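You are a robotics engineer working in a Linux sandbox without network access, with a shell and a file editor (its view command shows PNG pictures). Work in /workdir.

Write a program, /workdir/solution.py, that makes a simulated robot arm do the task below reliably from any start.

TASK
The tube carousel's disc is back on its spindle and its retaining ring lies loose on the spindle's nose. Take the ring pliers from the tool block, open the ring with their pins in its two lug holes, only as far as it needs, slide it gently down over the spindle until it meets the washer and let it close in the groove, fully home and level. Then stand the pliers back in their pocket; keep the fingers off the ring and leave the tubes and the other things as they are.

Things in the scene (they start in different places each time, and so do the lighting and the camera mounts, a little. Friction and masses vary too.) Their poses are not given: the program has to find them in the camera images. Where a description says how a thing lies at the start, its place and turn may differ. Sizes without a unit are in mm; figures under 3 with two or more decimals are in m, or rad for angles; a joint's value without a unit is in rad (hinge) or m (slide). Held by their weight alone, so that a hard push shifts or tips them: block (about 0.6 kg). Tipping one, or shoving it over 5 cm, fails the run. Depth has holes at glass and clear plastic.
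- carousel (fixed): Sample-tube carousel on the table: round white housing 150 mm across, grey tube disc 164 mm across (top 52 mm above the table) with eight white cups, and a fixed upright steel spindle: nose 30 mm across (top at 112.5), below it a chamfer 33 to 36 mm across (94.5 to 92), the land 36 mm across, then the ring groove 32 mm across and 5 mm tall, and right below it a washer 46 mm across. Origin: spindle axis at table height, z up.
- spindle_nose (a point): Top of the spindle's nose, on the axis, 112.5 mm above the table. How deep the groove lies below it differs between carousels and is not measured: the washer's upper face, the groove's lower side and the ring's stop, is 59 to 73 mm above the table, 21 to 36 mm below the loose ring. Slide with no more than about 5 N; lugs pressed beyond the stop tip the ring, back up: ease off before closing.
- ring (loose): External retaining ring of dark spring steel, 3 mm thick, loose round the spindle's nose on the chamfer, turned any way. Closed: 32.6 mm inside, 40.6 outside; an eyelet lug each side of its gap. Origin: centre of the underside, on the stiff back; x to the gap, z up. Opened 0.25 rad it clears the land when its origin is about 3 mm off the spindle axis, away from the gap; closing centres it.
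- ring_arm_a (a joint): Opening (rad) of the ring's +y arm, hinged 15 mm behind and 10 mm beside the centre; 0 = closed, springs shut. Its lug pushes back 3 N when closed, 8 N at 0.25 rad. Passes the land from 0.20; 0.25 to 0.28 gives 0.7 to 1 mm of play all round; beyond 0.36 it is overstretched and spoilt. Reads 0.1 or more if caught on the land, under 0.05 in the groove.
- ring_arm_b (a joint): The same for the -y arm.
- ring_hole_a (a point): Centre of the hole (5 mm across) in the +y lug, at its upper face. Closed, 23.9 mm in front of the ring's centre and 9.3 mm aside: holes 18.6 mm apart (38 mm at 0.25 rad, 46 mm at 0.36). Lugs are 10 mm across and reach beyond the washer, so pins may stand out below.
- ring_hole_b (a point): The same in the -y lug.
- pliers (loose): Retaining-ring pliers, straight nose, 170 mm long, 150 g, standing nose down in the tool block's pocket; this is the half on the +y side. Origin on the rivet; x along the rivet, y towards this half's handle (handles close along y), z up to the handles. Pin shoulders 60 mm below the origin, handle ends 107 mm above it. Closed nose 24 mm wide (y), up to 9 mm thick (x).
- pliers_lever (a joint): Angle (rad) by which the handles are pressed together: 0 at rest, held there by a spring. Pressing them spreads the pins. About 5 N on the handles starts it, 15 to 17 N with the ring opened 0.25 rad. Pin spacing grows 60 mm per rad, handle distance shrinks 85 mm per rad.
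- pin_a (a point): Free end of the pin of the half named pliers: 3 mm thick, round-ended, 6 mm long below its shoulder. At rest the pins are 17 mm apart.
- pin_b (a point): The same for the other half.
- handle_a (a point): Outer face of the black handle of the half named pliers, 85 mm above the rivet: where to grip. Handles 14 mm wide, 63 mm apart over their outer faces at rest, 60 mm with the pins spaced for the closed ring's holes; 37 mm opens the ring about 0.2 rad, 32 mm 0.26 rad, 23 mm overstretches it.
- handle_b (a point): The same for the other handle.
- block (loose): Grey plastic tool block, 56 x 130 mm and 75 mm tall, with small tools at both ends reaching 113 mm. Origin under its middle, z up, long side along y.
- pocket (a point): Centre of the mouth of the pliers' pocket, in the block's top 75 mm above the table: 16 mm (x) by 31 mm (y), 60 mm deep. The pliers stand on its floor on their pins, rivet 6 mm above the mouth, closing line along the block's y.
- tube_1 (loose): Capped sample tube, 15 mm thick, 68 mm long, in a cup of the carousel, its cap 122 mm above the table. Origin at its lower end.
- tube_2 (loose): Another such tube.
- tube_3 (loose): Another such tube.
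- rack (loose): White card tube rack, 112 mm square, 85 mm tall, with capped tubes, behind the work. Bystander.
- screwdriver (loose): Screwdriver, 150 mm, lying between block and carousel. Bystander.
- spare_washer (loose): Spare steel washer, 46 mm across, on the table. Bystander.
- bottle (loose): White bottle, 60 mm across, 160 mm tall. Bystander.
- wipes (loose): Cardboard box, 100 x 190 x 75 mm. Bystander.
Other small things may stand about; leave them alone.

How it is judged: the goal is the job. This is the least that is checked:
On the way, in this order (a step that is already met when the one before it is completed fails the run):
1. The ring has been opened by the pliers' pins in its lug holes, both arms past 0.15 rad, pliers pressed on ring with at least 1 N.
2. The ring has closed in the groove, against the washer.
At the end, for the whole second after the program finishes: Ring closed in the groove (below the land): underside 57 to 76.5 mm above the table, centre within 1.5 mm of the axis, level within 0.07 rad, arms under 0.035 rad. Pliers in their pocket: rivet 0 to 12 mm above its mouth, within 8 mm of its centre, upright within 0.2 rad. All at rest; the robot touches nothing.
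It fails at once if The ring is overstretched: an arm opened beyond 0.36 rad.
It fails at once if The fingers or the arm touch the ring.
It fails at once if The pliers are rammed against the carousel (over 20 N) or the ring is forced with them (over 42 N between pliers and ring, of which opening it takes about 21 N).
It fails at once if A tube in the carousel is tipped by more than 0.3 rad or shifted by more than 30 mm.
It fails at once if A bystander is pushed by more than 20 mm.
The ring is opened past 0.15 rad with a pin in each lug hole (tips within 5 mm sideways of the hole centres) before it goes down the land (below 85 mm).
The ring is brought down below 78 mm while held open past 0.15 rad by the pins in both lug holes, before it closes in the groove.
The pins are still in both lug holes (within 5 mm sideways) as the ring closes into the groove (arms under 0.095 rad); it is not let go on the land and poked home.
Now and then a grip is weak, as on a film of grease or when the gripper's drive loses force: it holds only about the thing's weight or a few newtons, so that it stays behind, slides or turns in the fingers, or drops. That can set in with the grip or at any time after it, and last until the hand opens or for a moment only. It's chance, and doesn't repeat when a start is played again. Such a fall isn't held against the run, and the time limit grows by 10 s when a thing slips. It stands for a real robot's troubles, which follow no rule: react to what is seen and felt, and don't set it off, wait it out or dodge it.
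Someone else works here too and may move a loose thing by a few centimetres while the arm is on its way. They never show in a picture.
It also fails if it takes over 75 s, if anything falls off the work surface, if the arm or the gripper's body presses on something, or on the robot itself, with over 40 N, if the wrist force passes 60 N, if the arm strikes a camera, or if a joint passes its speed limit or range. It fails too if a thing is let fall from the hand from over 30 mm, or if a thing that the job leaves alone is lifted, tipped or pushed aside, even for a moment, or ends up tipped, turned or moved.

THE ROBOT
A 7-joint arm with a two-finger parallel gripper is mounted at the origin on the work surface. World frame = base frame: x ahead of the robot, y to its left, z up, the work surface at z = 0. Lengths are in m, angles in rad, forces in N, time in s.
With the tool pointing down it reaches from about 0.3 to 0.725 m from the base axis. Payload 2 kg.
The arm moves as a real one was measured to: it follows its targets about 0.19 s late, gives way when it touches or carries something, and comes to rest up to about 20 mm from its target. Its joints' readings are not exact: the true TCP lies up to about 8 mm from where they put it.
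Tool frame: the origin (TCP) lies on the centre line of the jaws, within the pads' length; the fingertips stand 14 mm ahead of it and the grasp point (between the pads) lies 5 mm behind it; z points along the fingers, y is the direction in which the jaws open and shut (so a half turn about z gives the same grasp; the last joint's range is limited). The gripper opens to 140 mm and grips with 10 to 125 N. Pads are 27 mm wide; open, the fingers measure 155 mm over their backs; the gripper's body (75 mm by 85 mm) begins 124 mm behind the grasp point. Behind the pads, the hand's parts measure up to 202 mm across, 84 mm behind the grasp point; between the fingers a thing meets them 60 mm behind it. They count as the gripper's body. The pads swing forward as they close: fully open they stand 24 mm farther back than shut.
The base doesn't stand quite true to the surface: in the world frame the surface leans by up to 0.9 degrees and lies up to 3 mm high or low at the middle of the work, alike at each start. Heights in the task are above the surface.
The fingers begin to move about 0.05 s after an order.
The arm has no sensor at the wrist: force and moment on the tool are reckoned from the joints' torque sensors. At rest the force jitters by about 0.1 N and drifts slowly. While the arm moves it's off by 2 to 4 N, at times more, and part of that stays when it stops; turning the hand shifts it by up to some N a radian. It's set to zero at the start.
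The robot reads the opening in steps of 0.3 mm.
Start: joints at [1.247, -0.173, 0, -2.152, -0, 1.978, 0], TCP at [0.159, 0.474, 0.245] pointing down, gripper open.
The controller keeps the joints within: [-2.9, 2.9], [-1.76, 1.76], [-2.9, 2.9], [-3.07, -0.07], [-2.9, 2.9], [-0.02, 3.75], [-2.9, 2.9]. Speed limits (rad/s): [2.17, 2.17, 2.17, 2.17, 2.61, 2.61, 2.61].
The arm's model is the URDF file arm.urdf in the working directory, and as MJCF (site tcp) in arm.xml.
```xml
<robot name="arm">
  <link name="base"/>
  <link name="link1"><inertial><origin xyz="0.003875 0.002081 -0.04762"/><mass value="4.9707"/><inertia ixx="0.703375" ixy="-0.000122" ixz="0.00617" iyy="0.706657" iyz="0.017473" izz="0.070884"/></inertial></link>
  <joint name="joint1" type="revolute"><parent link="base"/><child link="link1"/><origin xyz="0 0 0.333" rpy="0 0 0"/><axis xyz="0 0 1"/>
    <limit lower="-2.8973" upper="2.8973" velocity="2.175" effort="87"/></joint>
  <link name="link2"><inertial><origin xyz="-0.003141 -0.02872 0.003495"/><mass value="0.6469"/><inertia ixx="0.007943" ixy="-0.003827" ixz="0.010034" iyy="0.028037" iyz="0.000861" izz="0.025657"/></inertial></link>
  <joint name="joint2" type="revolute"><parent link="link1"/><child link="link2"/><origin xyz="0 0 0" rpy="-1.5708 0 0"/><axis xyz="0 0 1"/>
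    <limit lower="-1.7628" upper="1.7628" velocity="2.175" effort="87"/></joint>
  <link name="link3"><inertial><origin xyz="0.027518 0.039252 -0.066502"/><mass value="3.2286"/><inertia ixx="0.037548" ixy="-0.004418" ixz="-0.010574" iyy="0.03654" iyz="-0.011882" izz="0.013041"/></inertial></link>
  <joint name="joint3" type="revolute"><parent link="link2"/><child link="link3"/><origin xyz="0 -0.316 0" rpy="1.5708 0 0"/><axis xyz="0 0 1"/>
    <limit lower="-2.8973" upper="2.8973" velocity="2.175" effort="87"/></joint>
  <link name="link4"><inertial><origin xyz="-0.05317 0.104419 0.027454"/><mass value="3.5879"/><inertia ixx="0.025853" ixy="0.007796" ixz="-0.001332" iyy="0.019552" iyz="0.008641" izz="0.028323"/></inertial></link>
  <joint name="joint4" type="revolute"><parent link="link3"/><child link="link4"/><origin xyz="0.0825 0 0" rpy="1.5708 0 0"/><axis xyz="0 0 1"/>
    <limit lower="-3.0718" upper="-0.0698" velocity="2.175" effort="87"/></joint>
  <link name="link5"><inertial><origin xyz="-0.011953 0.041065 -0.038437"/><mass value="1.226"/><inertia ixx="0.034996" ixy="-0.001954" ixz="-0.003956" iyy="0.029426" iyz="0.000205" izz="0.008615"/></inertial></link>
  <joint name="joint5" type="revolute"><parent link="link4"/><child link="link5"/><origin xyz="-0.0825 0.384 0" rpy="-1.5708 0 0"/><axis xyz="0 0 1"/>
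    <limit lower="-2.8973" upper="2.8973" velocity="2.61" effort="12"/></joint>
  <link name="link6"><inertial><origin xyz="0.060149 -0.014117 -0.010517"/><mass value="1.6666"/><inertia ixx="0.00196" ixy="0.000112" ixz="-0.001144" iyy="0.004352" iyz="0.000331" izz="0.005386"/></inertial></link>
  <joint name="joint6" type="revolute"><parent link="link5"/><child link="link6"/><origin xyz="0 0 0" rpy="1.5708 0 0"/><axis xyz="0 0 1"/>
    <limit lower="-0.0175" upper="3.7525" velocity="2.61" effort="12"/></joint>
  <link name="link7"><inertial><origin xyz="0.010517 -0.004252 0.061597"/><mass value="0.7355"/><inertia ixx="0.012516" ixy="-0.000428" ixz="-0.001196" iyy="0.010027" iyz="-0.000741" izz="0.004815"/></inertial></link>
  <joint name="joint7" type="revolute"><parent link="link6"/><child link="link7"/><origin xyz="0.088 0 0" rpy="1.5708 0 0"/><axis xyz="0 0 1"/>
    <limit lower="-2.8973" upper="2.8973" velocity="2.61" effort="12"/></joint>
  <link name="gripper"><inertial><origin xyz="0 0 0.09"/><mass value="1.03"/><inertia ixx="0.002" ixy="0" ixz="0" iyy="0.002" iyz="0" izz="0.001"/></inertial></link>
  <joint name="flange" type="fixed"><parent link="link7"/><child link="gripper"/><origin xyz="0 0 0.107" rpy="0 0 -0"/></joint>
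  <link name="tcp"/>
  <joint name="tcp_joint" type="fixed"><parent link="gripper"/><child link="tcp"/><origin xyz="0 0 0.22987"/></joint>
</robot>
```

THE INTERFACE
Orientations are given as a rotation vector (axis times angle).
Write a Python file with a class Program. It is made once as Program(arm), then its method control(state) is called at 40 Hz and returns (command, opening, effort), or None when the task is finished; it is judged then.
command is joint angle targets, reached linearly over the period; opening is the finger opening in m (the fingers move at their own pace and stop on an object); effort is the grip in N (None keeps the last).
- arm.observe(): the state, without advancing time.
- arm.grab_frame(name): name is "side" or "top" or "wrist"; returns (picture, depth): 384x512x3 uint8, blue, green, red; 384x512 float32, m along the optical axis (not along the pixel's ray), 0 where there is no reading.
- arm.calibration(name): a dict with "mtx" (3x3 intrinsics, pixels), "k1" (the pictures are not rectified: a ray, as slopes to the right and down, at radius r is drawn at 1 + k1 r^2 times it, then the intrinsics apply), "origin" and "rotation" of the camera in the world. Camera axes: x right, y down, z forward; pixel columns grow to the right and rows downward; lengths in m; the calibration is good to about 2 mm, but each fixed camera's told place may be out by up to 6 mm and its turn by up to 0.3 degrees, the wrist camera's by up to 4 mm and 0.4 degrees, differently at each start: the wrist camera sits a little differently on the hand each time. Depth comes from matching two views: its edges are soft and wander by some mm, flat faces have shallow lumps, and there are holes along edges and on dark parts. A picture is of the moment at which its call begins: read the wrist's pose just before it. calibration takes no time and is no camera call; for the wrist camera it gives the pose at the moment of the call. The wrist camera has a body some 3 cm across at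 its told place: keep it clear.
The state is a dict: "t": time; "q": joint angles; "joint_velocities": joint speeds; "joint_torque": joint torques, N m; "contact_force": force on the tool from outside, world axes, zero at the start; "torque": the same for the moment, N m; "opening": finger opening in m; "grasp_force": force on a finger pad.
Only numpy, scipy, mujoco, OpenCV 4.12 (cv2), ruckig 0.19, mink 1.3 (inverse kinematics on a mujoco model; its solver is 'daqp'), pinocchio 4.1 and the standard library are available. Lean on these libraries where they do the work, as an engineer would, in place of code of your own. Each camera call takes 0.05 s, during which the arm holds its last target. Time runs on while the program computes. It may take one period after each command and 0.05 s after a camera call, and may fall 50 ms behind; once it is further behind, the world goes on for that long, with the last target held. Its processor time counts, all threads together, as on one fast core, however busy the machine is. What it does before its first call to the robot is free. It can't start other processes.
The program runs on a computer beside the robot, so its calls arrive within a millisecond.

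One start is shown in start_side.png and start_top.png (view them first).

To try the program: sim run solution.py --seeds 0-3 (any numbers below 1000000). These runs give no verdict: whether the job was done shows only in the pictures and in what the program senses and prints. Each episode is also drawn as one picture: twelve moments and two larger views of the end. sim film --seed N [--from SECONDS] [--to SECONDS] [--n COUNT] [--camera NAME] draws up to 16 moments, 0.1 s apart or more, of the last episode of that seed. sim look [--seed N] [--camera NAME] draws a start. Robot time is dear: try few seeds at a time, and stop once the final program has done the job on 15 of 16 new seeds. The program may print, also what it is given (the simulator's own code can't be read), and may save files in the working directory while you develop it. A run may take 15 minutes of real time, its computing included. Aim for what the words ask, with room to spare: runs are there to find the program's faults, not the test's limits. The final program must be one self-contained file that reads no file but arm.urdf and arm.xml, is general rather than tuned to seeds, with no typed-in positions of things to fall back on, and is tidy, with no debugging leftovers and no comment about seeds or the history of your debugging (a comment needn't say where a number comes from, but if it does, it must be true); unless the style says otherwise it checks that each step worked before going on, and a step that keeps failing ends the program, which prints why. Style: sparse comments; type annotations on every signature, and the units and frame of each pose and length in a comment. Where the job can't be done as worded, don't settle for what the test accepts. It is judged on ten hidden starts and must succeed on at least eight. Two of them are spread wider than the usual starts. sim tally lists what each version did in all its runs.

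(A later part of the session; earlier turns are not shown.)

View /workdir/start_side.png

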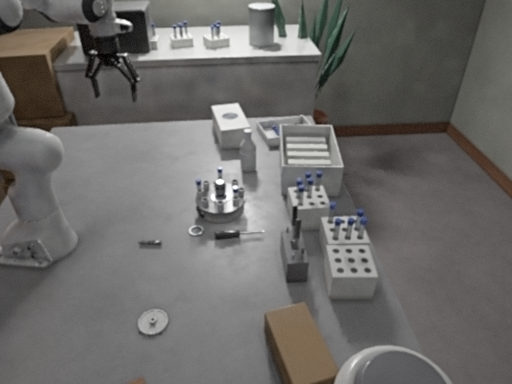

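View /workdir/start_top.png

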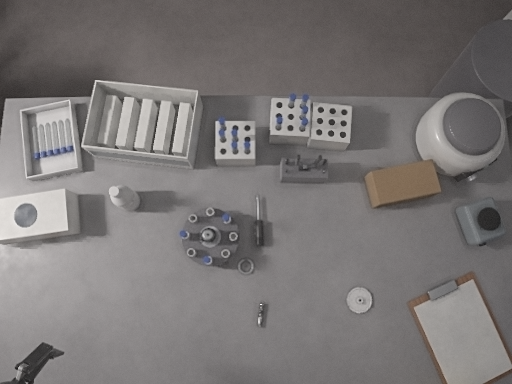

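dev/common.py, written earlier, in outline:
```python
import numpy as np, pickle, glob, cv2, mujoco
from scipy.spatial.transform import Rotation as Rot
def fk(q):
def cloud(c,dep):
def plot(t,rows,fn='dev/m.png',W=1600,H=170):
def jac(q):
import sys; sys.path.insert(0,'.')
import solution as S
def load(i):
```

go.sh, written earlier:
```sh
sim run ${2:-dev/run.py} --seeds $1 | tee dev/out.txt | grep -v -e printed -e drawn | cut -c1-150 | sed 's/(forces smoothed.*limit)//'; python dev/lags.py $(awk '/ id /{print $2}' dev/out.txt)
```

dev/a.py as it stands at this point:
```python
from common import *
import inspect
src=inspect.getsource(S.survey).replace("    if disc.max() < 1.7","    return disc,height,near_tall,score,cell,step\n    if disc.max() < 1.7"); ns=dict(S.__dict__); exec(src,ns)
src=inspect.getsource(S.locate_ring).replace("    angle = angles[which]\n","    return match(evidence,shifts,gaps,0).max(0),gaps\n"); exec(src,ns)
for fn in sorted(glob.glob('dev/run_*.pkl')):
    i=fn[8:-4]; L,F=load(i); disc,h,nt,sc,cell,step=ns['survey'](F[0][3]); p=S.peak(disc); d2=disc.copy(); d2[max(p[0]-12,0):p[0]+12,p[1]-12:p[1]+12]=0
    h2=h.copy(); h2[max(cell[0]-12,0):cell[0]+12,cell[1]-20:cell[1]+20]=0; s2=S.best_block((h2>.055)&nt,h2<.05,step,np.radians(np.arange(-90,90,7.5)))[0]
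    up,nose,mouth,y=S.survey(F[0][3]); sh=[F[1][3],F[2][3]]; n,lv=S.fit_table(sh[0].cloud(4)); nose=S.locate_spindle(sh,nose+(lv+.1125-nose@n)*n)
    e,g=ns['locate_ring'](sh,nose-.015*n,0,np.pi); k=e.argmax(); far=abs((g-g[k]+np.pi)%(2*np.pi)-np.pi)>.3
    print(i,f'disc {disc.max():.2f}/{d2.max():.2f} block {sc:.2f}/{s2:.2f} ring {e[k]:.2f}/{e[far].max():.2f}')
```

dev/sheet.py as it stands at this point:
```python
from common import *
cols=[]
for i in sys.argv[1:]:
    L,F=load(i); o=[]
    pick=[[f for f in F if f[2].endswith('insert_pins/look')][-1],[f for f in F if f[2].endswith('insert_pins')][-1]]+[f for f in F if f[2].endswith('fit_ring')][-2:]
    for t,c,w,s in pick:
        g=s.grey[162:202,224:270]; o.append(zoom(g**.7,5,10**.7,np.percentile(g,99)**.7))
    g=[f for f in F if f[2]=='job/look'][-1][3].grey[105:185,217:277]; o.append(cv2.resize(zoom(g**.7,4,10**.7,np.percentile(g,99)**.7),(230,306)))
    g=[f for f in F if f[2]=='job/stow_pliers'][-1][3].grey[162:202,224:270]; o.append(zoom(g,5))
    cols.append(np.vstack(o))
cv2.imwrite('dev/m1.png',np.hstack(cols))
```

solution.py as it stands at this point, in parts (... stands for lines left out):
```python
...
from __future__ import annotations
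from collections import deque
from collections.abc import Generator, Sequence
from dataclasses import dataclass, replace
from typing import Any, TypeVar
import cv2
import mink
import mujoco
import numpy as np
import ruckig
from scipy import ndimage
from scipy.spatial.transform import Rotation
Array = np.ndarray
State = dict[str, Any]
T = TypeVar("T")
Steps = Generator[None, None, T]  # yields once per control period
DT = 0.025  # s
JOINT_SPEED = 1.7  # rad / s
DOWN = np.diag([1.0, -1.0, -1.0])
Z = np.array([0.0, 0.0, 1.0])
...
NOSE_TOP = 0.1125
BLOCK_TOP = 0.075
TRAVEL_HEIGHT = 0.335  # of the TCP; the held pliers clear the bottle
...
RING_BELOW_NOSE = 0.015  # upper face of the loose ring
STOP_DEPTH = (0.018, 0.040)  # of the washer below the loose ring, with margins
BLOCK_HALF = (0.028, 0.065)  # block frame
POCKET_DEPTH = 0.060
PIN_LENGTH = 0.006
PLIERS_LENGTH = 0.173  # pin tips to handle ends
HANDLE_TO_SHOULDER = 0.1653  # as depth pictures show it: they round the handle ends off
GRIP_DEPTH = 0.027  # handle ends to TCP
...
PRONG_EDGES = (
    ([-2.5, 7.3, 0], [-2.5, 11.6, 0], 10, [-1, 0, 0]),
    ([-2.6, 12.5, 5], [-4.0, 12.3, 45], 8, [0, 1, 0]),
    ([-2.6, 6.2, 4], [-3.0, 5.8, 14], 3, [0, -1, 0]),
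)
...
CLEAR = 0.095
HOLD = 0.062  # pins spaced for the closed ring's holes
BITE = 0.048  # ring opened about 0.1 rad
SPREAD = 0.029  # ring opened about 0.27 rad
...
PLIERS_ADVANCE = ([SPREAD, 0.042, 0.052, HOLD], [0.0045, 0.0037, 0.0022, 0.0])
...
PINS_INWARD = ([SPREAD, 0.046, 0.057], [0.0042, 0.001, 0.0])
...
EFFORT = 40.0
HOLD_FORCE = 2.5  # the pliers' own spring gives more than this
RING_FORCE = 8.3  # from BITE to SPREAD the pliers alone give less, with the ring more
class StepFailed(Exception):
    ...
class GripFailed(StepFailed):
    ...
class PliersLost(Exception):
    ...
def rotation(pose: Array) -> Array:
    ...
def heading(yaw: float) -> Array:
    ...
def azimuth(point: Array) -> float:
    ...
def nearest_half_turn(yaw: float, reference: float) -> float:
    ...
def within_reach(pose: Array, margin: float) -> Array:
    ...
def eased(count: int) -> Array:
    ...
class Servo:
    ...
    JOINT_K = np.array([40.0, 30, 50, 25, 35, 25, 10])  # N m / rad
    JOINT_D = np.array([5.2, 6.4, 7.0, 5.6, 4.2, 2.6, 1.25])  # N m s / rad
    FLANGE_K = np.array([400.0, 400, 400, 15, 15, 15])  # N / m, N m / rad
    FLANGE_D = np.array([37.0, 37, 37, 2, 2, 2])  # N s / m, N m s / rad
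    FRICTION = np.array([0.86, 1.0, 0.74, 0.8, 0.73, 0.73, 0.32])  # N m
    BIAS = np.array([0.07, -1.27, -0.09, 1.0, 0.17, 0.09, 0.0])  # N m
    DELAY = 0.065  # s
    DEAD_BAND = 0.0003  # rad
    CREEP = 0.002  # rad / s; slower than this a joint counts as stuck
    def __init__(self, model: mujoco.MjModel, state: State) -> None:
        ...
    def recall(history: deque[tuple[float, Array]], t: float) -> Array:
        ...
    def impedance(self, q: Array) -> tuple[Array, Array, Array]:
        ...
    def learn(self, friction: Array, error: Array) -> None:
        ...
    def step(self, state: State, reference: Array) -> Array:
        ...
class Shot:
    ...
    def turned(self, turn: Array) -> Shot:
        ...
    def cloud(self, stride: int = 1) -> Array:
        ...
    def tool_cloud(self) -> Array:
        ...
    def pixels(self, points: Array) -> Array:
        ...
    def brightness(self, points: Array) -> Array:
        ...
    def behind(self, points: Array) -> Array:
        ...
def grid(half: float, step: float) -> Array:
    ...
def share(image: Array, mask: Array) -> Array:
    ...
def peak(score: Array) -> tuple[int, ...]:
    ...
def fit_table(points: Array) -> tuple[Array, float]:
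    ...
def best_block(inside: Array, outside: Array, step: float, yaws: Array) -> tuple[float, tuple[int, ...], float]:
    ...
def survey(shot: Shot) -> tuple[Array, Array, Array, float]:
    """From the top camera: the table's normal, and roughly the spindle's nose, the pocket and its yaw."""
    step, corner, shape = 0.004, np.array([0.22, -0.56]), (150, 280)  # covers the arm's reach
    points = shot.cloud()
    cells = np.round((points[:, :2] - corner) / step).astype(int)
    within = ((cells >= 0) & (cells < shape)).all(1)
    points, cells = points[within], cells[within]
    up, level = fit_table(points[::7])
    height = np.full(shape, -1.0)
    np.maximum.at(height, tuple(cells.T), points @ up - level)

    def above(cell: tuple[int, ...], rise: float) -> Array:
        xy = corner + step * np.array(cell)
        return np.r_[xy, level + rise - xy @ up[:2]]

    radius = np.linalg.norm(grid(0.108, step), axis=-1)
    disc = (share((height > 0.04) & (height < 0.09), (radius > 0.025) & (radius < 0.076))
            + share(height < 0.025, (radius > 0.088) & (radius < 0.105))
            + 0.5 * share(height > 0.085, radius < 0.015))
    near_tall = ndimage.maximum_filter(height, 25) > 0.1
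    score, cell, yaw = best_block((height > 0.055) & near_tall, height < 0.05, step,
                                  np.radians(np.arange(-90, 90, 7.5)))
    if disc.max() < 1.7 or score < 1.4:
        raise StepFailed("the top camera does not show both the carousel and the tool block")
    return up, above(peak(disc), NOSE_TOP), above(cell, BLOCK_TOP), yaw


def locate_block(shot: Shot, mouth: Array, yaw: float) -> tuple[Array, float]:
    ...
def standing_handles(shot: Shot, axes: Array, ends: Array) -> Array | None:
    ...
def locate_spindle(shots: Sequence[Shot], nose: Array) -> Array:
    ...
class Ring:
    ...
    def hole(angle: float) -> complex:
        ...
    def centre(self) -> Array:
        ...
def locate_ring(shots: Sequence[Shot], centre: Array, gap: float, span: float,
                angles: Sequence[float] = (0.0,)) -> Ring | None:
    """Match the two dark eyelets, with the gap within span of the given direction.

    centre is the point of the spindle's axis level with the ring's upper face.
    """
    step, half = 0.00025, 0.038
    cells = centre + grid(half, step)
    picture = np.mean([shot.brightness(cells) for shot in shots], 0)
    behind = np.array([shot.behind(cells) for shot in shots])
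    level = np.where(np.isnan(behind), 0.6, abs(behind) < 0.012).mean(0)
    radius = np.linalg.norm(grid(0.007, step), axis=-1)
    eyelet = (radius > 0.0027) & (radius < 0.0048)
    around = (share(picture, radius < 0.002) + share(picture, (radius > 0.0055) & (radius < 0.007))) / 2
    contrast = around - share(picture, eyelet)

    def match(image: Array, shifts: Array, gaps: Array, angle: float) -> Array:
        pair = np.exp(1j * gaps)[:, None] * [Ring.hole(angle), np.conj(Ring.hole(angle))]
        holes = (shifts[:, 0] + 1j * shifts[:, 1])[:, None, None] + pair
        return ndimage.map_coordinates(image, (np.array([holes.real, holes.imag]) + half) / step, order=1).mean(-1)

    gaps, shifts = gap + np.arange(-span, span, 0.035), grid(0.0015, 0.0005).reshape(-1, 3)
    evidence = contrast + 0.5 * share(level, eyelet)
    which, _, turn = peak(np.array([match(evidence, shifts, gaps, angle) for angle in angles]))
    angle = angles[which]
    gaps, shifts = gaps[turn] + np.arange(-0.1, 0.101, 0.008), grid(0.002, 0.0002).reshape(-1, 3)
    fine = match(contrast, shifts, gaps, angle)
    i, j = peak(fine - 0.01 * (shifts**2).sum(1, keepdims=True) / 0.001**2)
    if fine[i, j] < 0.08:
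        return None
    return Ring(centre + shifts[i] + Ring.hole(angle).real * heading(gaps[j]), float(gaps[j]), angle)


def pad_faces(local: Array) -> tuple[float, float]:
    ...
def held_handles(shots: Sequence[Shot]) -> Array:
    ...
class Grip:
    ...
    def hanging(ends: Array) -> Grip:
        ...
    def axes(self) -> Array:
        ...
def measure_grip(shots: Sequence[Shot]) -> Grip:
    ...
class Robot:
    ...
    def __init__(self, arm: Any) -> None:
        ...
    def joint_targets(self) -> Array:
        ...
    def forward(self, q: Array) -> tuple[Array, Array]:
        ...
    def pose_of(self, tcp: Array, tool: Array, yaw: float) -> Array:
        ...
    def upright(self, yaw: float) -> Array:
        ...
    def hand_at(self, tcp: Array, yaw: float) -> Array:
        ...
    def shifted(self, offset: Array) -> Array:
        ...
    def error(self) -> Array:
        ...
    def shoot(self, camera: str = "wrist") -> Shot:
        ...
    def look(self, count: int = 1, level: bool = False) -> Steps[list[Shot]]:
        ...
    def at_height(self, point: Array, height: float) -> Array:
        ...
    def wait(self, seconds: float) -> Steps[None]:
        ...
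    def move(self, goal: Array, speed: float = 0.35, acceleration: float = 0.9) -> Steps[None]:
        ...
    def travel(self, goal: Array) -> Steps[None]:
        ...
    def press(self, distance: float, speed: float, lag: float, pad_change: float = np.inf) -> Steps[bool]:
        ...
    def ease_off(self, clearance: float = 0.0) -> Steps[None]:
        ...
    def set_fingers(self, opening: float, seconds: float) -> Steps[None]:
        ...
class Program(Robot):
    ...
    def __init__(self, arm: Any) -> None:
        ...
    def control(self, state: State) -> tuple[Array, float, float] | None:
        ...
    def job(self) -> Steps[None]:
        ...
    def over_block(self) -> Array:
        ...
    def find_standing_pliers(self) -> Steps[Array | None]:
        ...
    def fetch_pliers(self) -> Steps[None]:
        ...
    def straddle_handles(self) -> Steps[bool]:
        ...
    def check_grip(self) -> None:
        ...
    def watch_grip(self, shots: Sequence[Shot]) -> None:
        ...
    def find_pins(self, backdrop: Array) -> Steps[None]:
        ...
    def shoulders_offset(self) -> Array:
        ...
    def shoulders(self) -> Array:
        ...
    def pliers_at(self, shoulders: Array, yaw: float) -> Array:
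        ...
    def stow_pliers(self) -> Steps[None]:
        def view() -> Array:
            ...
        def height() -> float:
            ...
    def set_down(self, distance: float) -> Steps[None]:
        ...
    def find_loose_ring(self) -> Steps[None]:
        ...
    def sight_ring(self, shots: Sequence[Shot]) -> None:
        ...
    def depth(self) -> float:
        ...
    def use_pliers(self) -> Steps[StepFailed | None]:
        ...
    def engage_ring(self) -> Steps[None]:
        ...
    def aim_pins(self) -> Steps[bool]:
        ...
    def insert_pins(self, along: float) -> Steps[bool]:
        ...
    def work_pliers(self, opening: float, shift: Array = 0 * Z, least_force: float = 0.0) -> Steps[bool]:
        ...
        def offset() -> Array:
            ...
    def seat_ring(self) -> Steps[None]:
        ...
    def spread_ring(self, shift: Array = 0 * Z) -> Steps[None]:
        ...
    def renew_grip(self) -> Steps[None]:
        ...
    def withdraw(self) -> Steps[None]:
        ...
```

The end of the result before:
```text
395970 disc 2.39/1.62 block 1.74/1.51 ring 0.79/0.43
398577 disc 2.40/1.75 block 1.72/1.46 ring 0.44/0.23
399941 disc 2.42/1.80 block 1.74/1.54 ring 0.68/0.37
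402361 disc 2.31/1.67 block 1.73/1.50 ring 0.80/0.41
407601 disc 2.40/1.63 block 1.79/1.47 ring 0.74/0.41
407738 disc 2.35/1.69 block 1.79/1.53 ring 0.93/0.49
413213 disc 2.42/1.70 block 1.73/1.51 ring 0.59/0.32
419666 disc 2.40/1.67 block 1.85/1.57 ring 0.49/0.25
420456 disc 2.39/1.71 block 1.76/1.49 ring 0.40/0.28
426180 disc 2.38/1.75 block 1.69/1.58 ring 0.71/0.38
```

```bash
cd /workdir; cat > dev/a.py <<'E'
from common import *
import inspect
from scipy import ndimage
src=inspect.getsource(S.survey).replace("    if disc.max() < 1.7","    return disc,height,near_tall,score,cell,step\n    if disc.max() < 1.7"); ns=dict(S.__dict__); exec(src,ns)
o=[]
for fn in sorted(glob.glob('dev/run_*.pkl')):
    i=fn[8:-4]; L,F=load(i); disc,h,nt,sc,cell,step=ns['survey'](F[0][3]); off=S.grid(.084,step); res={}
    for yaw in np.radians(np.arange(-90,90,7.5)):
        x,y=off@S.heading(yaw),off@S.heading(yaw+np.pi/2); ins=S.share((h>.05)|(h<-.5),(abs(x)<.024)&(abs(y)<.06)); low=(h<.045)
        a,b=[S.share(low,(k*x>.034)&(k*x<.05)&(abs(y)<.065)) for k in(1,-1)]; c,d_=[S.share(low,(k*y>.07)&(k*y<.084)&(abs(x)<.028)) for k in(1,-1)]
        ins2=S.share(h>.05,(abs(x)<.024)&(abs(y)<.06))
        for k,v in dict(A=ins2+np.minimum(a,b),B=ins2+.6*np.minimum(a,b)+.4*np.minimum(c,d_),C=(ins2+.6*np.minimum(a,b)+.4*np.minimum(c,d_))*(ndimage.maximum_filter(h,25)>.1)).items(): res[k]=np.maximum(res.get(k,0),v)
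    out=''
    for k,v in res.items():
        p=S.peak(v); w=v.copy(); w[max(cell[0]-14,0):cell[0]+14,cell[1]-20:cell[1]+20]=0; out+=f' {k} {v.max():.2f}/{w.max():.2f} {np.subtract(p,cell)} {np.array(S.peak(w))}'
    print(i,out, ndimage.maximum_filter(h,25)[cell].round(3)); o.append(zoom(h.clip(0,.2),2,0,.2))
cv2.imwrite('dev/m1.png',np.vstack([np.hstack(o[k:k+3]) for k in (0,3,6)]))
E
python dev/a.py
```

View /workdir/dev/m1.png

```text
395970  A 1.84/1.70 [ 1 -2] [147 189] B 1.78/1.52 [0 1] [148 188] C 1.78/1.52 [0 1] [148 188] 0.162
398577  A 1.86/1.84 [0 0] [148 191] B 1.85/1.48 [ 0 -1] [148 191] C 1.85/1.46 [ 0 -1] [147 153] 0.165
399941  A 1.86/1.79 [ 0 -1] [149 188] B 1.84/1.48 [0 1] [136 155] C 1.84/1.48 [0 1] [136 155] 0.163
402361  A 1.81/1.72 [0 1] [149 191] B 1.79/1.50 [0 0] [132 148] C 1.79/1.50 [0 0] [132 148] 0.164
407601  A 1.92/1.72 [0 0] [147 190] B 1.91/1.49 [0 1] [107  45] C 1.91/1.46 [0 1] [112  22] 0.169
407738  A 1.89/1.72 [ 1 -2] [147 187] B 1.88/1.48 [0 0] [107  39] C 1.88/1.43 [0 0] [149 150] 0.169
413213  A 1.87/1.80 [0 0] [146 192] B 1.87/1.53 [0 0] [146 192] C 1.87/1.46 [0 0] [138 193] 0.155
419666  A 1.96/1.73 [ 0 -1] [144 188] B 1.96/1.47 [ 0 -1] [146 188] C 1.96/1.47 [ 0 -1] [146 188] 0.166
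420456  A 1.92/1.69 [1 1] [147 189] B 1.88/1.49 [ 0 -1] [108  42] C 1.88/1.42 [ 0 -1] [102 235] 0.167
426180  A 1.84/1.70 [-1  1] [149 191] B 1.79/1.51 [0 0] [130 147] C 1.79/1.51 [0 0] [130 147] 0.165
```

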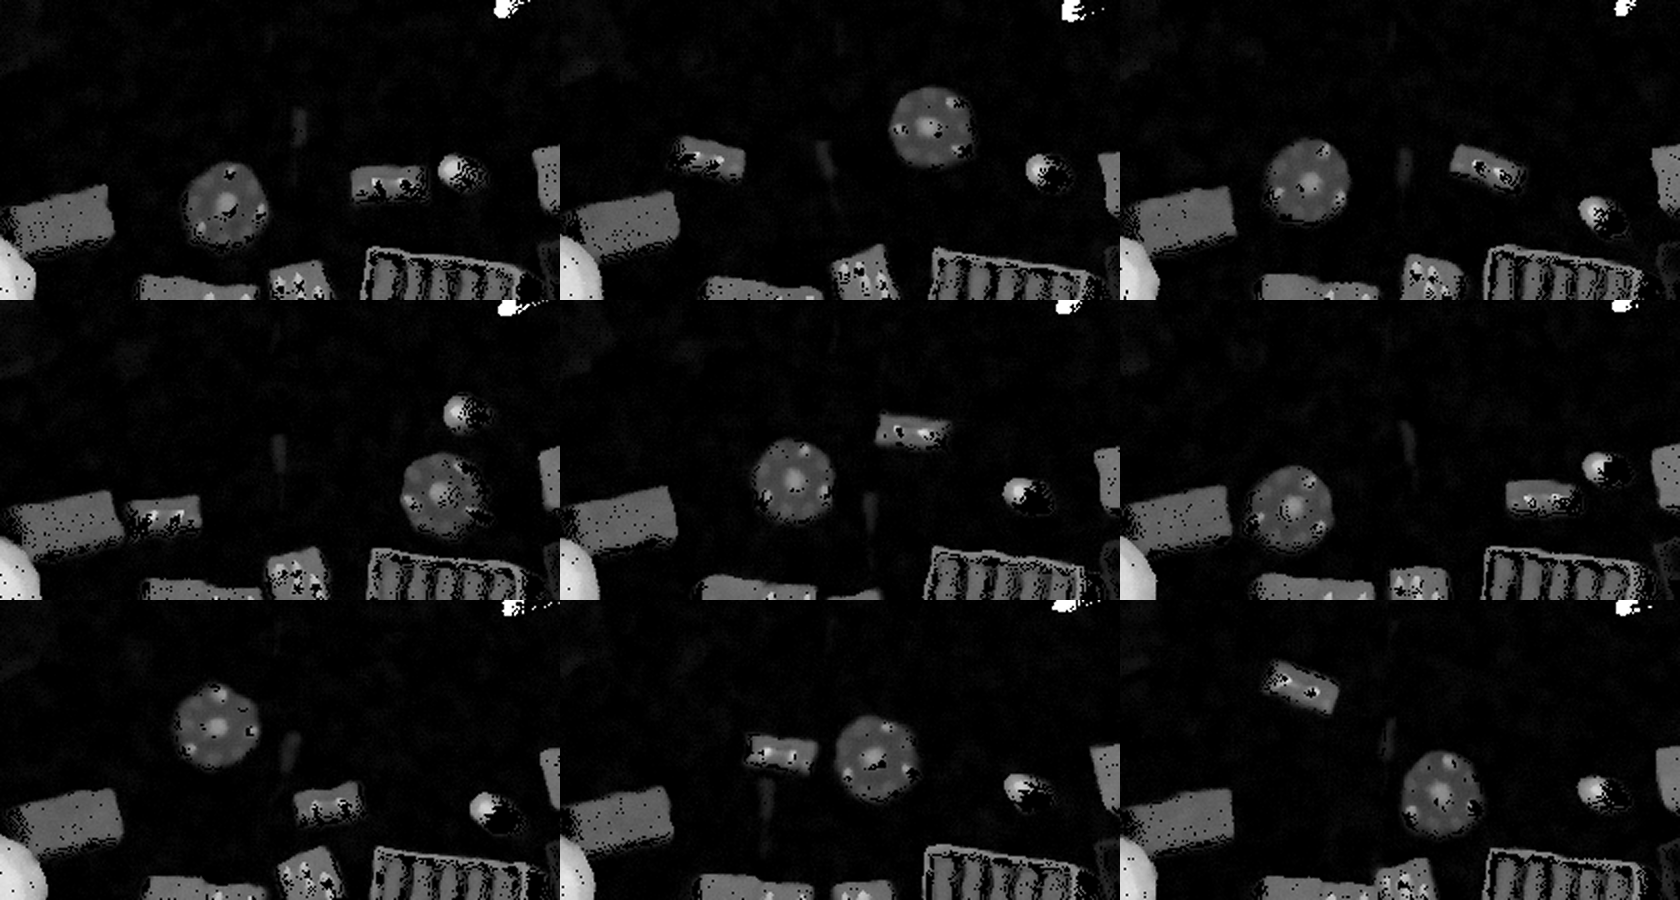

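```bash
cd /workdir; python - <<'E'
s=open('solution.py').read()
def rep(a,b):
    global s
    assert s.count(a)==1,(a,s.count(a)); s=s.replace(a,b)
rep("points @ up - level)\n","points @ up - level)\n    height = ndimage.grey_closing(height, 3)\n")
rep('''    near_tall = ndimage.maximum_filter(height, 25) > 0.1
    score, cell, yaw = best_block((height > 0.055) & near_tall, height < 0.05, step,
                                  np.radians(np.arange(-90, 90, 7.5)))''','''    near_handles = np.clip((ndimage.maximum_filter(height, 33) - 0.08) / 0.07, 0, 1)
    score, cell, yaw = best_block((height > 0.055) * near_handles, height < 0.05, step,
                                  np.radians(np.arange(-90, 90, 7.5)))''')
open('solution.py','w').write(s)
E
cat > dev/a.py <<'E'
from common import *
import inspect
src=inspect.getsource(S.survey).replace("    if disc.max() < 1.7","    return disc,height,near_handles,score,cell,step\n    if disc.max() < 1.7"); ns=dict(S.__dict__); exec(src,ns)
for fn in sorted(glob.glob('dev/run_*.pkl')):
    i=fn[8:-4]; L,F=load(i); disc,h,nt,sc,cell,step=ns['survey'](F[0][3]); p=S.peak(disc); d2=disc.copy(); d2[max(p[0]-12,0):p[0]+12,p[1]-12:p[1]+12]=0
    I=(h>.055)*nt; I[max(cell[0]-12,0):cell[0]+12,cell[1]-20:cell[1]+20]=0; s2=S.best_block(I,h<.05,step,np.radians(np.arange(-90,90,7.5)))
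    print(i,f'disc {disc.max():.2f}/{d2.max():.2f} block {sc:.2f}/{s2[0]:.2f}',np.array(s2[1]),S.survey(F[0][3])[1:])
E
python dev/a.py
```

```text
395970 disc 2.43/1.69 block 1.78/1.50 [139 148] (array([ 0.628, -0.112,  0.104]), array([0.58  , 0.212 , 0.0668]), 0.0)
398577 disc 2.44/1.75 block 1.77/1.52 [134 148] (array([0.472 , 0.18  , 0.1138]), array([ 0.532 , -0.26  ,  0.0718]), -0.2617993877991494)
399941 disc 2.43/1.76 block 1.81/1.51 [136 156] (array([ 0.584, -0.184,  0.113]), array([0.552, 0.168, 0.078]), -0.39269908169872414)
402361 disc 2.39/1.77 block 1.80/1.53 [133 147] (array([0.604 , 0.32  , 0.1158]), array([ 0.644 , -0.228 ,  0.0727]), 0.0)
407601 disc 2.43/1.74 block 1.86/1.49 [  0 254] (array([ 0.58  , -0.092 ,  0.1074]), array([0.48  , 0.136 , 0.0707]), 0.0)
407738 disc 2.41/1.78 block 1.84/1.58 [140 148] (array([ 0.636 , -0.22  ,  0.1144]), array([0.612 , 0.276 , 0.0775]), 0.0)
413213 disc 2.45/1.69 block 1.79/1.52 [133 153] (array([ 0.472 , -0.128 ,  0.1065]), array([0.624 , 0.096 , 0.0721]), 0.1308996938995747)
419666 disc 2.42/1.77 block 1.89/1.58 [148 151] (array([0.532 , 0.068 , 0.1072]), array([ 0.524 , -0.116 ,  0.0688]), -0.1308996938995747)
420456 disc 2.42/1.78 block 1.79/1.51 [145 150] (array([0.604 , 0.08  , 0.1114]), array([ 0.392 , -0.196 ,  0.0724]), -0.39269908169872414)
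426180 disc 2.40/1.79 block 1.77/1.58 [126 146] (array([0.508 , 0.284 , 0.1049]), array([ 0.644 , -0.224 ,  0.0639]), 0.1308996938995747)
```

```bash
cd /workdir; python - <<'E'
s=open('solution.py').read()
def rep(a,b):
    global s
    assert s.count(a)==1,(a,s.count(a)); s=s.replace(a,b)
rep('''    near_handles = np.clip((ndimage.maximum_filter(height, 33) - 0.08) / 0.07, 0, 1)
    score, cell, yaw = best_block((height > 0.055) * near_handles, height < 0.05, step,
                                  np.radians(np.arange(-90, 90, 7.5)))''','''    # The block is narrower than the racks and boxes, and has the pliers' handles standing on it.
    wide = share(share(height > 0.04, radius < 0.048) > 0.88, radius < 0.056) > 0.01
    block = (height > 0.055) & ~wide & (ndimage.maximum_filter(height, 33) > 0.12)
    score, cell, yaw = best_block(block, height < 0.05, step, np.radians(np.arange(-90, 90, 7.5)))''')
open('solution.py','w').write(s)
E
sed -i 's/near_handles/block/; s/I=(h>.055)\*nt/I=nt.copy()/' dev/a.py; python dev/a.py; python - <<'E'
import sys; sys.path.insert(0,'/workdir/dev')
from common import *
import inspect
src=inspect.getsource(S.survey).replace("    if disc.max() < 1.7","    return height,cell,radius\n    if disc.max() < 1.7"); ns=dict(S.__dict__); exec(src,ns)
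for fn in sorted(glob.glob('dev/run_*.pkl')):
    L,F=load(fn[8:-4]); h,c,r=ns['survey'](F[0][3]); print(S.share(h>.04,r<.048)[c[0]-8:c[0]+9,c[1]-16:c[1]+17].max().round(2),end=' ')
E
```

```text
395970 disc 2.43/1.69 block 1.78/1.46 [ 88 232] (array([ 0.628, -0.112,  0.104]), array([0.58  , 0.212 , 0.0668]), 0.0)
398577 disc 2.44/1.75 block 1.77/1.43 [  0 255] (array([0.472 , 0.18  , 0.1138]), array([ 0.532 , -0.26  ,  0.0718]), -0.2617993877991494)
399941 disc 2.43/1.76 block 1.81/1.41 [  0 252] (array([ 0.584, -0.184,  0.113]), array([0.552, 0.168, 0.078]), -0.39269908169872414)
402361 disc 2.39/1.77 block 1.80/1.41 [ 53 230] (array([0.604 , 0.32  , 0.1158]), array([ 0.644 , -0.228 ,  0.0727]), 0.0)
407601 disc 2.43/1.74 block 1.86/1.49 [  0 254] (array([ 0.58  , -0.092 ,  0.1074]), array([0.48  , 0.136 , 0.0707]), 0.0)
407738 disc 2.41/1.78 block 1.84/1.41 [  0 252] (array([ 0.636 , -0.22  ,  0.1144]), array([0.612 , 0.276 , 0.0775]), 0.0)
413213 disc 2.45/1.69 block 1.79/1.47 [  0 255] (array([ 0.472 , -0.128 ,  0.1065]), array([0.624 , 0.096 , 0.0721]), 0.1308996938995747)
419666 disc 2.42/1.77 block 1.89/1.46 [  0 254] (array([0.532 , 0.068 , 0.1072]), array([ 0.524 , -0.116 ,  0.0688]), -0.1308996938995747)
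420456 disc 2.42/1.78 block 1.79/1.48 [  0 253] (array([0.604 , 0.08  , 0.1114]), array([ 0.392 , -0.196 ,  0.0724]), -0.39269908169872414)
426180 disc 2.40/1.79 block 1.77/1.47 [  0 256] (array([0.508 , 0.284 , 0.1049]), array([ 0.644 , -0.224 ,  0.0639]), 0.1308996938995747)
0.74 0.73 0.7 0.8 0.73 0.8 0.76 0.73 0.81 0.75
```

```bash
cd /workdir; sed -i 's/radius < 0.048) > 0.88/radius < 0.048) > 0.91/' solution.py; awk 'length>120{print FILENAME": "FNR}' solution.py; python - <<'E'
import ast,re
src=open('solution.py').read(); t=ast.parse(src)
for n in ast.walk(t):
    if isinstance(n,ast.FunctionDef):
        if n.returns is None or any(a.annotation is None and a.arg!='self' for a in n.args.args): print('unannotated',n.name)
        if len(re.findall(r'\b'+n.name+r'\b',src))<2: print('unused',n.name)
for m in re.findall(r'^\s*([A-Z_]+) =',src,re.M):
    if len(re.findall(r'\b'+m+r'\b',src))<2: print('unused',m)
E
sed -n '/^class Program/,$p' solution.py; sh dev/go.sh 104,105
```

```text
class Program(Robot):
    """The job, as one generator that control() advances once a period."""

    nose: Array  # centre of the spindle's top face
    mouth: Array  # centre of the pocket's mouth
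    block_yaw: float
    jaws: float  # tool y at which the wrist camera sees the middle between the pads, m
    ring: Ring
    grip: Grip

    def __init__(self, arm: Any) -> None:
        super().__init__(arm)
        self.holding = False
        self.slack = 0  # periods without force on the pads while holding
        self.sightings: list[Array] = []  # of the loose ring: offset from the axis (m) and gap
        self.ring_home = False
        self.steps = self.job()

    def control(self, state: State) -> tuple[Array, float, float] | None:
        self.state = state
        self.slack = self.slack + 1 if self.holding and state["grasp_force"] < 0.1 else 0
        try:
            if self.slack > 10:
                self.steps.throw(PliersLost())
            else:
                next(self.steps)
        except StopIteration:
            print("Done: the ring is in its groove and the pliers are in their pocket.")
            return None
        except StepFailed as failure:
            print(f"Stopped: {failure}.")
            return None
        return self.joint_targets(), self.opening, EFFORT

    def job(self) -> Steps[None]:
        self.up, self.nose, self.mouth, yaw = survey(self.shoot("top"))
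        self.block_yaw = nearest_half_turn(yaw, azimuth(self.mouth))
        yaw = azimuth(self.nose)
        yield
        yield from self.move(self.hand_at(self.nose + 0.1 * self.up + 0.04 * heading(yaw), yaw))
        yield from self.find_loose_ring()
        for _ in range(3):
            trouble = None
            try:
                yield from self.fetch_pliers()
                trouble = yield from self.use_pliers()
                yield from self.stow_pliers()
            except PliersLost:
                print("The pliers have slipped out of the fingers.")
                self.holding, self.opening, self.servo.learning = False, CLEAR, True
                yield from self.wait(0.3)
                yield from self.travel(self.over_block())
            if (yield from self.find_standing_pliers()) is None:
                raise StepFailed("the pliers are not standing in their pocket")
            if self.ring_home:
                return
            if trouble and not isinstance(trouble, GripFailed):
                raise trouble
            print("Taking the pliers again.")
        raise StepFailed("the grip on the pliers keeps failing")

    # Taking the pliers and putting them back

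    def over_block(self) -> Array:
        return self.hand_at(self.mouth + 0.165 * self.up, self.block_yaw)

    def find_standing_pliers(self) -> Steps[Array | None]:
        """From above the block: the midpoint of the handle ends, if the pliers stand in the pocket."""
        shot, = yield from self.look(level=True)
        self.mouth, self.block_yaw = locate_block(shot, self.at_height(self.mouth, BLOCK_TOP), self.block_yaw)
        ends = standing_handles(shot, self.upright(self.block_yaw),
                                self.mouth + (PLIERS_LENGTH - POCKET_DEPTH) * self.up)
        self.jaws = float(np.mean(pad_faces(shot.tool_cloud())))
        yield
        return ends

    def fetch_pliers(self) -> Steps[None]:
        for _ in range(4):
            yield from self.move(self.over_block())
            if not (yield from self.straddle_handles()):
                continue
            yield from self.set_fingers(0.074, 0.1)
            self.servo.learning = False
            yield from self.set_fingers(HOLD, 0.3)
            yield from self.move(self.shifted(0.035 * self.up), 0.06, 0.4)
            self.servo.learning = True
            try:
                self.grip = Grip.hanging(held_handles((yield from self.look())))
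                self.check_grip()
            except (GripFailed, PliersLost):
                print("The pliers did not come up firmly; gripping again.")
                yield from self.set_down(0.035)
                continue
            self.holding = True
            yield from self.move(self.shifted(0.075 * self.up), 0.15)
            return
        raise StepFailed("the pliers cannot be taken from their pocket")

    def straddle_handles(self) -> Steps[bool]:
        """Bring the open fingers round the handles; False if these are not, or no longer, where expected."""
        ends = yield from self.find_standing_pliers()
        if ends is None:
            return False
        tcp = ends + self.upright(self.block_yaw) @ [0, self.jaws, -GRIP_DEPTH]
        for height in (0.045, 0.0):
            yield from self.move(self.hand_at(tcp + height * self.up, self.block_yaw), 0.15)
            yield from self.wait(0.1)
            seen = standing_handles(self.shoot(), self.upright(self.block_yaw), ends)
            if seen is None or np.linalg.norm(seen - ends) > 0.005:
                yield from self.move(self.shifted((0.07 - height) * self.up), 0.15)
                return False
            yield
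        return True

    def check_grip(self) -> None:
        if self.state["grasp_force"] < HOLD_FORCE or self.state["opening"] > self.opening + 0.002:
            raise GripFailed("the fingers have lost their force")
        if abs(self.grip.ends[:, 2].mean() + GRIP_DEPTH) > 0.007 or self.grip.axes()[2, 2] > -np.cos(0.13):
            raise GripFailed("the pliers have slipped in the fingers")

    def watch_grip(self, shots: Sequence[Shot]) -> None:
        """Forget where the shoulders are if the handles have moved between the pads."""
        ends = held_handles(shots)
        if np.linalg.norm((ends - self.grip.ends).mean(0)) > 0.0015:
            self.grip = Grip.hanging(ends)

    def find_pins(self, backdrop: Array) -> Steps[None]:
        """Sweep the shoulders across a point over dark and bright things, ending 30 mm beyond it."""
        yaw, shots = self.pose[3], []
        yield from self.move(self.pliers_at(backdrop - 0.03 * heading(yaw), yaw), 0.1, 0.5)
        start = self.pose
        for i, part in enumerate(eased(54)):
            aside = 0.006 * np.sin(2 * np.pi * part) * heading(yaw + np.pi / 2)
            self.pose = start + np.r_[0.06 * part * heading(yaw) + aside, 0, 0, 0]
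            yield
            if i % 3 == 2 and i > 3:
                shots.append(self.shoot())
        yield from self.wait(0.15)
        self.grip = measure_grip(shots)

    def shoulders_offset(self) -> Array:
        """The shoulders' midpoint in the tool frame at the present opening."""
        return self.grip.shoulders + np.interp(self.opening, *PLIERS_ADVANCE) * Z

    def shoulders(self) -> Array:
        tcp, tool = self.forward(self.state["q"])
        return tcp + tool @ self.shoulders_offset()

    def pliers_at(self, shoulders: Array, yaw: float) -> Array:
        """Pose that holds the pliers upright with their shoulders' midpoint at the given place."""
        tool = self.upright(yaw) @ self.grip.axes().T
        return self.pose_of(shoulders - tool @ self.shoulders_offset(), tool, yaw)

    def stow_pliers(self) -> Steps[None]:
        def view() -> Array:
            return self.pliers_at(self.mouth + 0.06 * self.up + 0.03 * heading(self.block_yaw), self.block_yaw)

        def height() -> float:
            return float((self.shoulders() - self.mouth) @ self.up)

        yield from self.travel(view())
        for attempt in range(4):
            shots = yield from self.look(level=True)
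            self.mouth, self.block_yaw = locate_block(shots[0], self.at_height(self.mouth, BLOCK_TOP), self.block_yaw)
            self.watch_grip(shots)
            if attempt or not self.grip.measured:
                yield from self.find_pins(self.mouth + 0.055 * self.up - 0.01 * heading(self.block_yaw))
            yield
            yield from self.move(self.pliers_at(self.mouth + 0.05 * self.up, self.block_yaw), 0.1, 0.5)
            yield from self.move(self.pliers_at(self.mouth + 0.012 * self.up, self.block_yaw), 0.08, 0.5)
            yield from self.press(0.058, 0.035, 0.003)
            if height() < -0.035:
                yield from self.set_down(POCKET_DEPTH - PIN_LENGTH + height() + 0.008)
                yield from self.move(self.shifted(0.07 * self.up), 0.15)
                return
            print("The pliers missed their pocket; looking again.")
            yield from self.move(self.shifted((0.06 - height()) * self.up), 0.08, 0.5)
            self.servo.learning = True
            yield from self.move(view(), 0.1, 0.5)
        raise StepFailed("the pliers do not go into their pocket")

    def set_down(self, distance: float) -> Steps[None]:
        """Lower the pliers, already in the pocket, to its floor and let go."""
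        yield from self.press(distance, 0.02, 0.002)
        self.holding = False
        yield from self.ease_off()
        yield from self.set_fingers(0.07, 0.2)
        yield from self.set_fingers(CLEAR, 0.15)
        self.servo.learning = True

    # Fitting the ring

    def find_loose_ring(self) -> Steps[None]:
        for _ in range(3):
            shots = yield from self.look(2, level=True)
            self.nose = locate_spindle(shots, self.at_height(self.nose, NOSE_TOP))
            self.sight_ring(shots)
            yield
            if self.sightings:
                return
            yield from self.move(self.shifted(0.015 * heading(self.pose[3] + 0.8)), 0.1, 0.5)
        raise StepFailed("the ring is not seen on the spindle's nose")

    def sight_ring(self, shots: Sequence[Shot]) -> None:
        """Add a sighting and take the median of them all, as a shadow can spoil any one."""
        axis = self.nose - RING_BELOW_NOSE * self.up
        gap, span = (self.ring.gap, 0.3) if self.sightings else (0.0, np.pi)
        ring = locate_ring(shots, axis, gap, span)
        if ring:
            self.sightings.append(np.r_[ring.centre() - axis, ring.gap])
        if self.sightings:
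            *offset, gap = np.median(self.sightings, 0)
            self.ring = Ring(axis + offset + Ring.hole(0.0).real * heading(gap), gap, 0.0)

    def depth(self) -> float:
        """How far the shoulders are below the loose ring's upper face."""
        return float((self.nose - self.shoulders()) @ self.up) - RING_BELOW_NOSE

    def use_pliers(self) -> Steps[StepFailed | None]:
        """Fit the ring and come away from it; returns what went wrong, if anything."""
        trouble = None
        yaw = nearest_half_turn(self.ring.gap, azimuth(self.nose))
        yield from self.travel(self.pliers_at(self.nose + 0.06 * self.up - 0.03 * heading(yaw), yaw))
        try:
            yield from self.engage_ring()
            yield from self.seat_ring()
        except StepFailed as failure:
            print(f"Breaking off: {failure}.")
            trouble = failure
        depth = self.depth()
        yield from self.withdraw()
        if depth > STOP_DEPTH[0]:
            yaw = self.pose[3]
            yield from self.move(self.pliers_at(self.nose + 0.02 * self.up + 0.034 * heading(yaw), yaw), 0.1, 0.5)
            shots = yield from self.look(2)
            centre = locate_spindle(shots, self.nose) - (RING_BELOW_NOSE + depth) * self.up
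            ring = locate_ring(shots, centre, self.ring.gap, 0.3, np.arange(0, 0.23, 0.02))
            self.ring_home = bool(ring and ring.angle < 0.05 and np.linalg.norm(ring.centre() - centre) < 0.0015)
            yield
            if not self.ring_home:
                return StepFailed("the ring is not seen closed in its groove")
        return trouble

    def engage_ring(self) -> Steps[None]:
        """Get the pins into the lug holes and take up the ring's spring."""
        for along in (0.0, 0.0, 0.001, -0.001):
            self.watch_grip([self.shoot()])
            self.check_grip()
            yield from self.find_pins(self.nose + 0.03 * self.up)
            self.check_grip()
            yield from self.find_loose_ring()
            if (yield from self.aim_pins()) and (yield from self.insert_pins(along)):
                return
            print("The pins are not in the lug holes; looking again.")
            yield from self.withdraw()
        raise StepFailed("the pins do not go into the lug holes")

    def aim_pins(self) -> Steps[bool]:
        """Take a last look with the pins just short of hiding the eyelets."""
        yaw = nearest_half_turn(self.ring.gap, self.pose[3])
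        yield from self.move(self.pliers_at(self.ring.holes + 0.027 * self.up + 0.008 * heading(yaw), yaw), 0.1, 0.5)
        shots = yield from self.look(2)
        self.watch_grip(shots)
        self.sight_ring(shots)
        yield
        return self.grip.measured

    def insert_pins(self, along: float) -> Steps[bool]:
        """Lower the pins, along (m) off the holes, and squeeze; True if the ring pushes back."""
        yaw = nearest_half_turn(self.ring.gap, self.pose[3])
        holes = self.ring.holes + along * heading(yaw)
        self.sightings.clear()  # the pins may move the ring
        yield from self.move(self.pliers_at(holes + 0.021 * self.up, yaw), 0.03, 0.2)
        yield from self.move(self.pliers_at(holes + 0.009 * self.up, yaw), 0.02, 0.2)
        yield from self.press(0.010, 0.008, 0.0015)
        yield from self.wait(0.1)
        yield from self.ease_off()
        if self.depth() < -0.003:
            return False
        yield from self.work_pliers(BITE)
        self.check_grip()
        return self.state["grasp_force"] > RING_FORCE

    def work_pliers(self, opening: float, shift: Array = 0 * Z, least_force: float = 0.0) -> Steps[bool]:
        """Open or close the ring, keeping it about the spindle but for the shift (m).

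        Stops, returning False, if the force on the pads falls under least_force (N).
        """
        def offset() -> Array:
            inward = np.interp(self.opening, *PINS_INWARD) * heading(self.ring.gap)
            return self.tilt @ rotation(self.pose) @ self.shoulders_offset() + inward

        start, anchor = self.opening, self.pose[:3] + offset()
        for part in eased(int(abs(opening - start) / 0.016 / DT) + 8):
            self.opening = start + part * (opening - start)
            self.pose = np.r_[anchor - offset() + np.sin(part * np.pi / 2) * shift, self.pose[3:]]
            yield
            if self.state["grasp_force"] < least_force:
                return False
        yield from self.wait(0.1)
        return True

    def seat_ring(self) -> Steps[None]:
        """Open the ring clear of the chamfer, slide it to the washer and let it close."""
        axis = self.nose - RING_BELOW_NOSE * self.up
        shift = axis - self.ring.centre() + 0.003 * self.up
        for inward in (0.0007, -0.0014, 0.0007, 0.0):
            try:
                self.servo.learning = self.depth() < 0.003
                yield from self.spread_ring(shift)
                stalled = yield from self.press(STOP_DEPTH[1] - self.depth(), 0.008, 0.0026, 1.0)
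                at_stop = stalled and self.depth() > STOP_DEPTH[0]
                yield from self.ease_off(0.0003)
                if (at_stop and (yield from self.work_pliers(BITE, least_force=RING_FORCE))
                        and (yield from self.work_pliers(HOLD, least_force=HOLD_FORCE))):
                    return
                print("The ring has caught on the land; trying again.")
                yield from self.spread_ring()
                rise = 0.006 if at_stop else self.depth() + 0.003
                yield from self.move(self.shifted(rise * self.up), 0.015, 0.2)
                shift = (0.0006 if at_stop else -inward) * heading(self.ring.gap)
            except GripFailed:
                yield from self.renew_grip()
                shift = 0 * Z
        raise StepFailed("the ring does not go home")

    def spread_ring(self, shift: Array = 0 * Z) -> Steps[None]:
        yield from self.work_pliers(SPREAD, shift)
        yield from self.wait(0.2)
        self.check_grip()
        if self.state["grasp_force"] < RING_FORCE + 1:
            raise GripFailed("the ring has come off the pins")

    def renew_grip(self) -> Steps[None]:
        """After the grip gave way: a ring caught on the land holds the pliers up just long enough to grip afresh."""
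        yield from self.ease_off()
        yield from self.wait(0.15)
        if self.state["opening"] < self.opening + 0.002 and self.state["grasp_force"] > RING_FORCE:
            return
        yield from self.work_pliers(HOLD, least_force=0.5)
        caught = self.state["opening"]
        if caught > 0.058:
            raise GripFailed("the grip on the pliers gave way")
        print("The grip gave way with the ring on the land; gripping again.")
        self.holding, paused = False, self.opening
        self.opening = caught + 0.012
        yield from self.wait(0.1)
        self.opening = min(paused, caught) - 0.006
        yield from self.wait(0.3)
        self.holding = True

    def withdraw(self) -> Steps[None]:
        """Slacken the pins in their holes and lift them above the spindle."""
        if self.opening < HOLD and not (yield from self.work_pliers(HOLD, least_force=0.5)):
            yield from self.work_pliers(self.opening - 0.005)
        if self.depth() > -PIN_LENGTH:
            yield from self.move(self.shifted(0.009 * self.up), 0.02, 0.2)
        self.servo.learning = True
        yield from self.move(self.shifted(max(self.depth() + 0.035, 0) * self.up), 0.08, 0.5)
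        if self.opening < HOLD:
            yield from self.set_fingers(HOLD, 0.5)
seed 104: ran (44.52 s, 0.39 s of it while the program computed)
  peaks : {'wrist_N': 3.38, 'joint_speed': 0.52}
    locate_ring off [-0.4  0.2] gap -0.758 ang 0.00 z 0.1002
    locate_block [ 4.  -9.   0.1] 0.045
    measure_grip [  0.9   1.1 -26. ] [  1.    1.3 139.3] True
    locate_ring off [-0.2  0.2] gap -0.763 ang 0.00 z 0.0997
    locate_ring off [-0.4  0.2] gap -0.749 ang 0.00 z 0.0997
    press 0.008 False t 20.0 lag 0.5 depth -0.2 gf 4.1
    press 0.008 True t 27.5 lag 2.8 depth 27.4 gf 14.7
    locate_ring off [-0.6  0.4] gap -0.763 ang 0.00 z 0.0733
    locate_block [1.  2.  0.1] -0.000
    press 0.035 False t 40.3 lag -0.4 depth 65.5 gf 4.0
    press 0.02 True t 40.9 lag 2.2 depth 74.7 gf 4.3
    locate_block [ 0.  -2.   0.3] -0.000
    Done: the ring is in its groove and the pliers are in their pocket.
    id 426180
seed 105: ran (44.93 s, 0.38 s of it while the program computed)
  peaks : {'wrist_N': 3.14, 'joint_speed': 0.45}
    locate_ring off [0.4 0.4] gap -1.415 ang 0.00 z 0.0992
    locate_block [ -4.  -13.   -0.3] 0.060
    measure_grip [ -0.8  -3.6 -25.9] [  1.1  -3.5 139.4] True
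    locate_ring off [ 1.2 -0.8] gap -1.439 ang 0.00 z 0.0990
    locate_ring off [-0.4 -1.8] gap -1.365 ang 0.00 z 0.0990
    press 0.008 False t 20.2 lag 0.5 depth -0.3 gf 4.0
    press 0.008 True t 27.2 lag 2.8 depth 23.2 gf 14.8
    locate_ring off [0.2 0.2] gap -1.396 ang 0.00 z 0.0764
    locate_block [ 1.   1.  -0.3] -0.015
    press 0.035 False t 40.7 lag -0.4 depth 64.6 gf 4.0
    press 0.02 True t 41.3 lag 2.1 depth 74.0 gf 4.2
    locate_block [-1.   0.  -0.1] 0.015
    Done: the ring is in its groove and the pliers are in their pocket.
    id 398577
2 run
```

```bash
cd /workdir; python - <<'E'
s=open('solution.py').read()
a="    i, j = peak(fine - 0.01 * (shifts**2).sum(1, keepdims=True) / 0.001**2)\n"
assert a in s
s=s.replace(a,"    i, j = peak(fine - 0.04 * (shifts**2).sum(1, keepdims=True) / 0.001**2)  # favours a centred ring\n")
open('solution.py','w').write(s)
E
cat > dev/a.py <<'E'
from common import *
for i in ('398577','402361','420456'):
    L,F=load(i); up=S.survey(F[0][3]); sh=[f[3] for f in F if f[2].endswith('engage_ring/find_loose_ring/look')]; n,lv=S.fit_table(sh[0].cloud(4)); nose=S.locate_spindle(sh,up[1]+(lv+.1125-up[1]@n)*n); ax=nose-.015*n
    r=S.locate_ring(sh,ax,0,np.pi); r2=S.locate_ring([f[3] for f in F if f[2].endswith('aim_pins/look')],ax,r.gap,.3); print([(((x.centre()-ax)[:2]*1e3).round(1),round(x.gap,3)) if x else None for x in (r,r2)])
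E
python dev/a.py; sim run solution.py --seeds 2000-2007
```

```text
[(array([ 0.6, -0.6]), -1.415), None]
[(array([-0.2, -0.2]), 2.462), (array([-1.6,  0.6]), 2.554)]
[(array([-0.2, -0.2]), -2.419), (array([-1.2, -0.8]), -2.419)]
seed 2000: ran (44.18 s, 0.35 s of it while the program computed)
  peaks (forces smoothed over 0.04 s; joint_speed as a share of its limit): {'wrist_N': 3.33, 'joint_speed': 0.63}
  printed:
    Done: the ring is in its groove and the pliers are in their pocket.
seed 2001: ran (43.56 s, 0.33 s of it while the program computed)
  peaks (forces smoothed over 0.04 s; joint_speed as a share of its limit): {'wrist_N': 3.24, 'joint_speed': 0.62}
  printed:
    Done: the ring is in its groove and the pliers are in their pocket.
seed 2002: ran (41.88 s, 0.41 s of it while the program computed)
  peaks (forces smoothed over 0.04 s; joint_speed as a share of its limit): {'wrist_N': 3.15, 'joint_speed': 0.64}
  printed:
    Done: the ring is in its groove and the pliers are in their pocket.
seed 2003: ran (44.54 s, 0.39 s of it while the program computed)
  peaks (forces smoothed over 0.04 s; joint_speed as a share of its limit): {'wrist_N': 3.24, 'joint_speed': 0.63}
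  printed:
    Done: the ring is in its groove and the pliers are in their pocket.
seed 2004: ran (43.32 s, 0.32 s of it while the program computed)
  peaks (forces smoothed over 0.04 s; joint_speed as a share of its limit): {'wrist_N': 3.29, 'joint_speed': 0.42}
  printed:
    Done: the ring is in its groove and the pliers are in their pocket.
seed 2005: ran (44.38 s, 0.33 s of it while the program computed)
  peaks (forces smoothed over 0.04 s; joint_speed as a share of its limit): {'wrist_N': 3.31, 'joint_speed': 0.43}
  printed:
    Done: the ring is in its groove and the pliers are in their pocket.
seed 2006: ran (48.44 s, 0.34 s of it while the program computed)
  peaks (forces smoothed over 0.04 s; joint_speed as a share of its limit): {'wrist_N': 3.27, 'joint_speed': 0.49}
  printed:
    Done: the ring is in its groove and the pliers are in their pocket.
seed 2007: ran (44.49 s, 0.29 s of it while the program computed)
  peaks (forces smoothed over 0.04 s; joint_speed as a share of its limit): {'wrist_N': 3.23, 'joint_speed': 0.47}
  printed:
    Done: the ring is in its groove and the pliers are in their pocket.
seed 2000 drawn, picture: /workdir/pics/film_52_2000.png
seed 2001 drawn, picture: /workdir/pics/film_52_2001.png
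seed 2002 drawn, picture: /workdir/pics/film_52_2002.png
seed 2003 drawn, picture: /workdir/pics/film_52_2003.png
seed 2004 drawn, picture: /workdir/pics/film_52_2004.png
seed 2005 drawn, picture: /workdir/pics/film_52_2005.png
seed 2006 drawn, picture: /workdir/pics/film_52_2006.png
seed 2007 drawn, picture: /workdir/pics/film_52_2007.png
8 run
```

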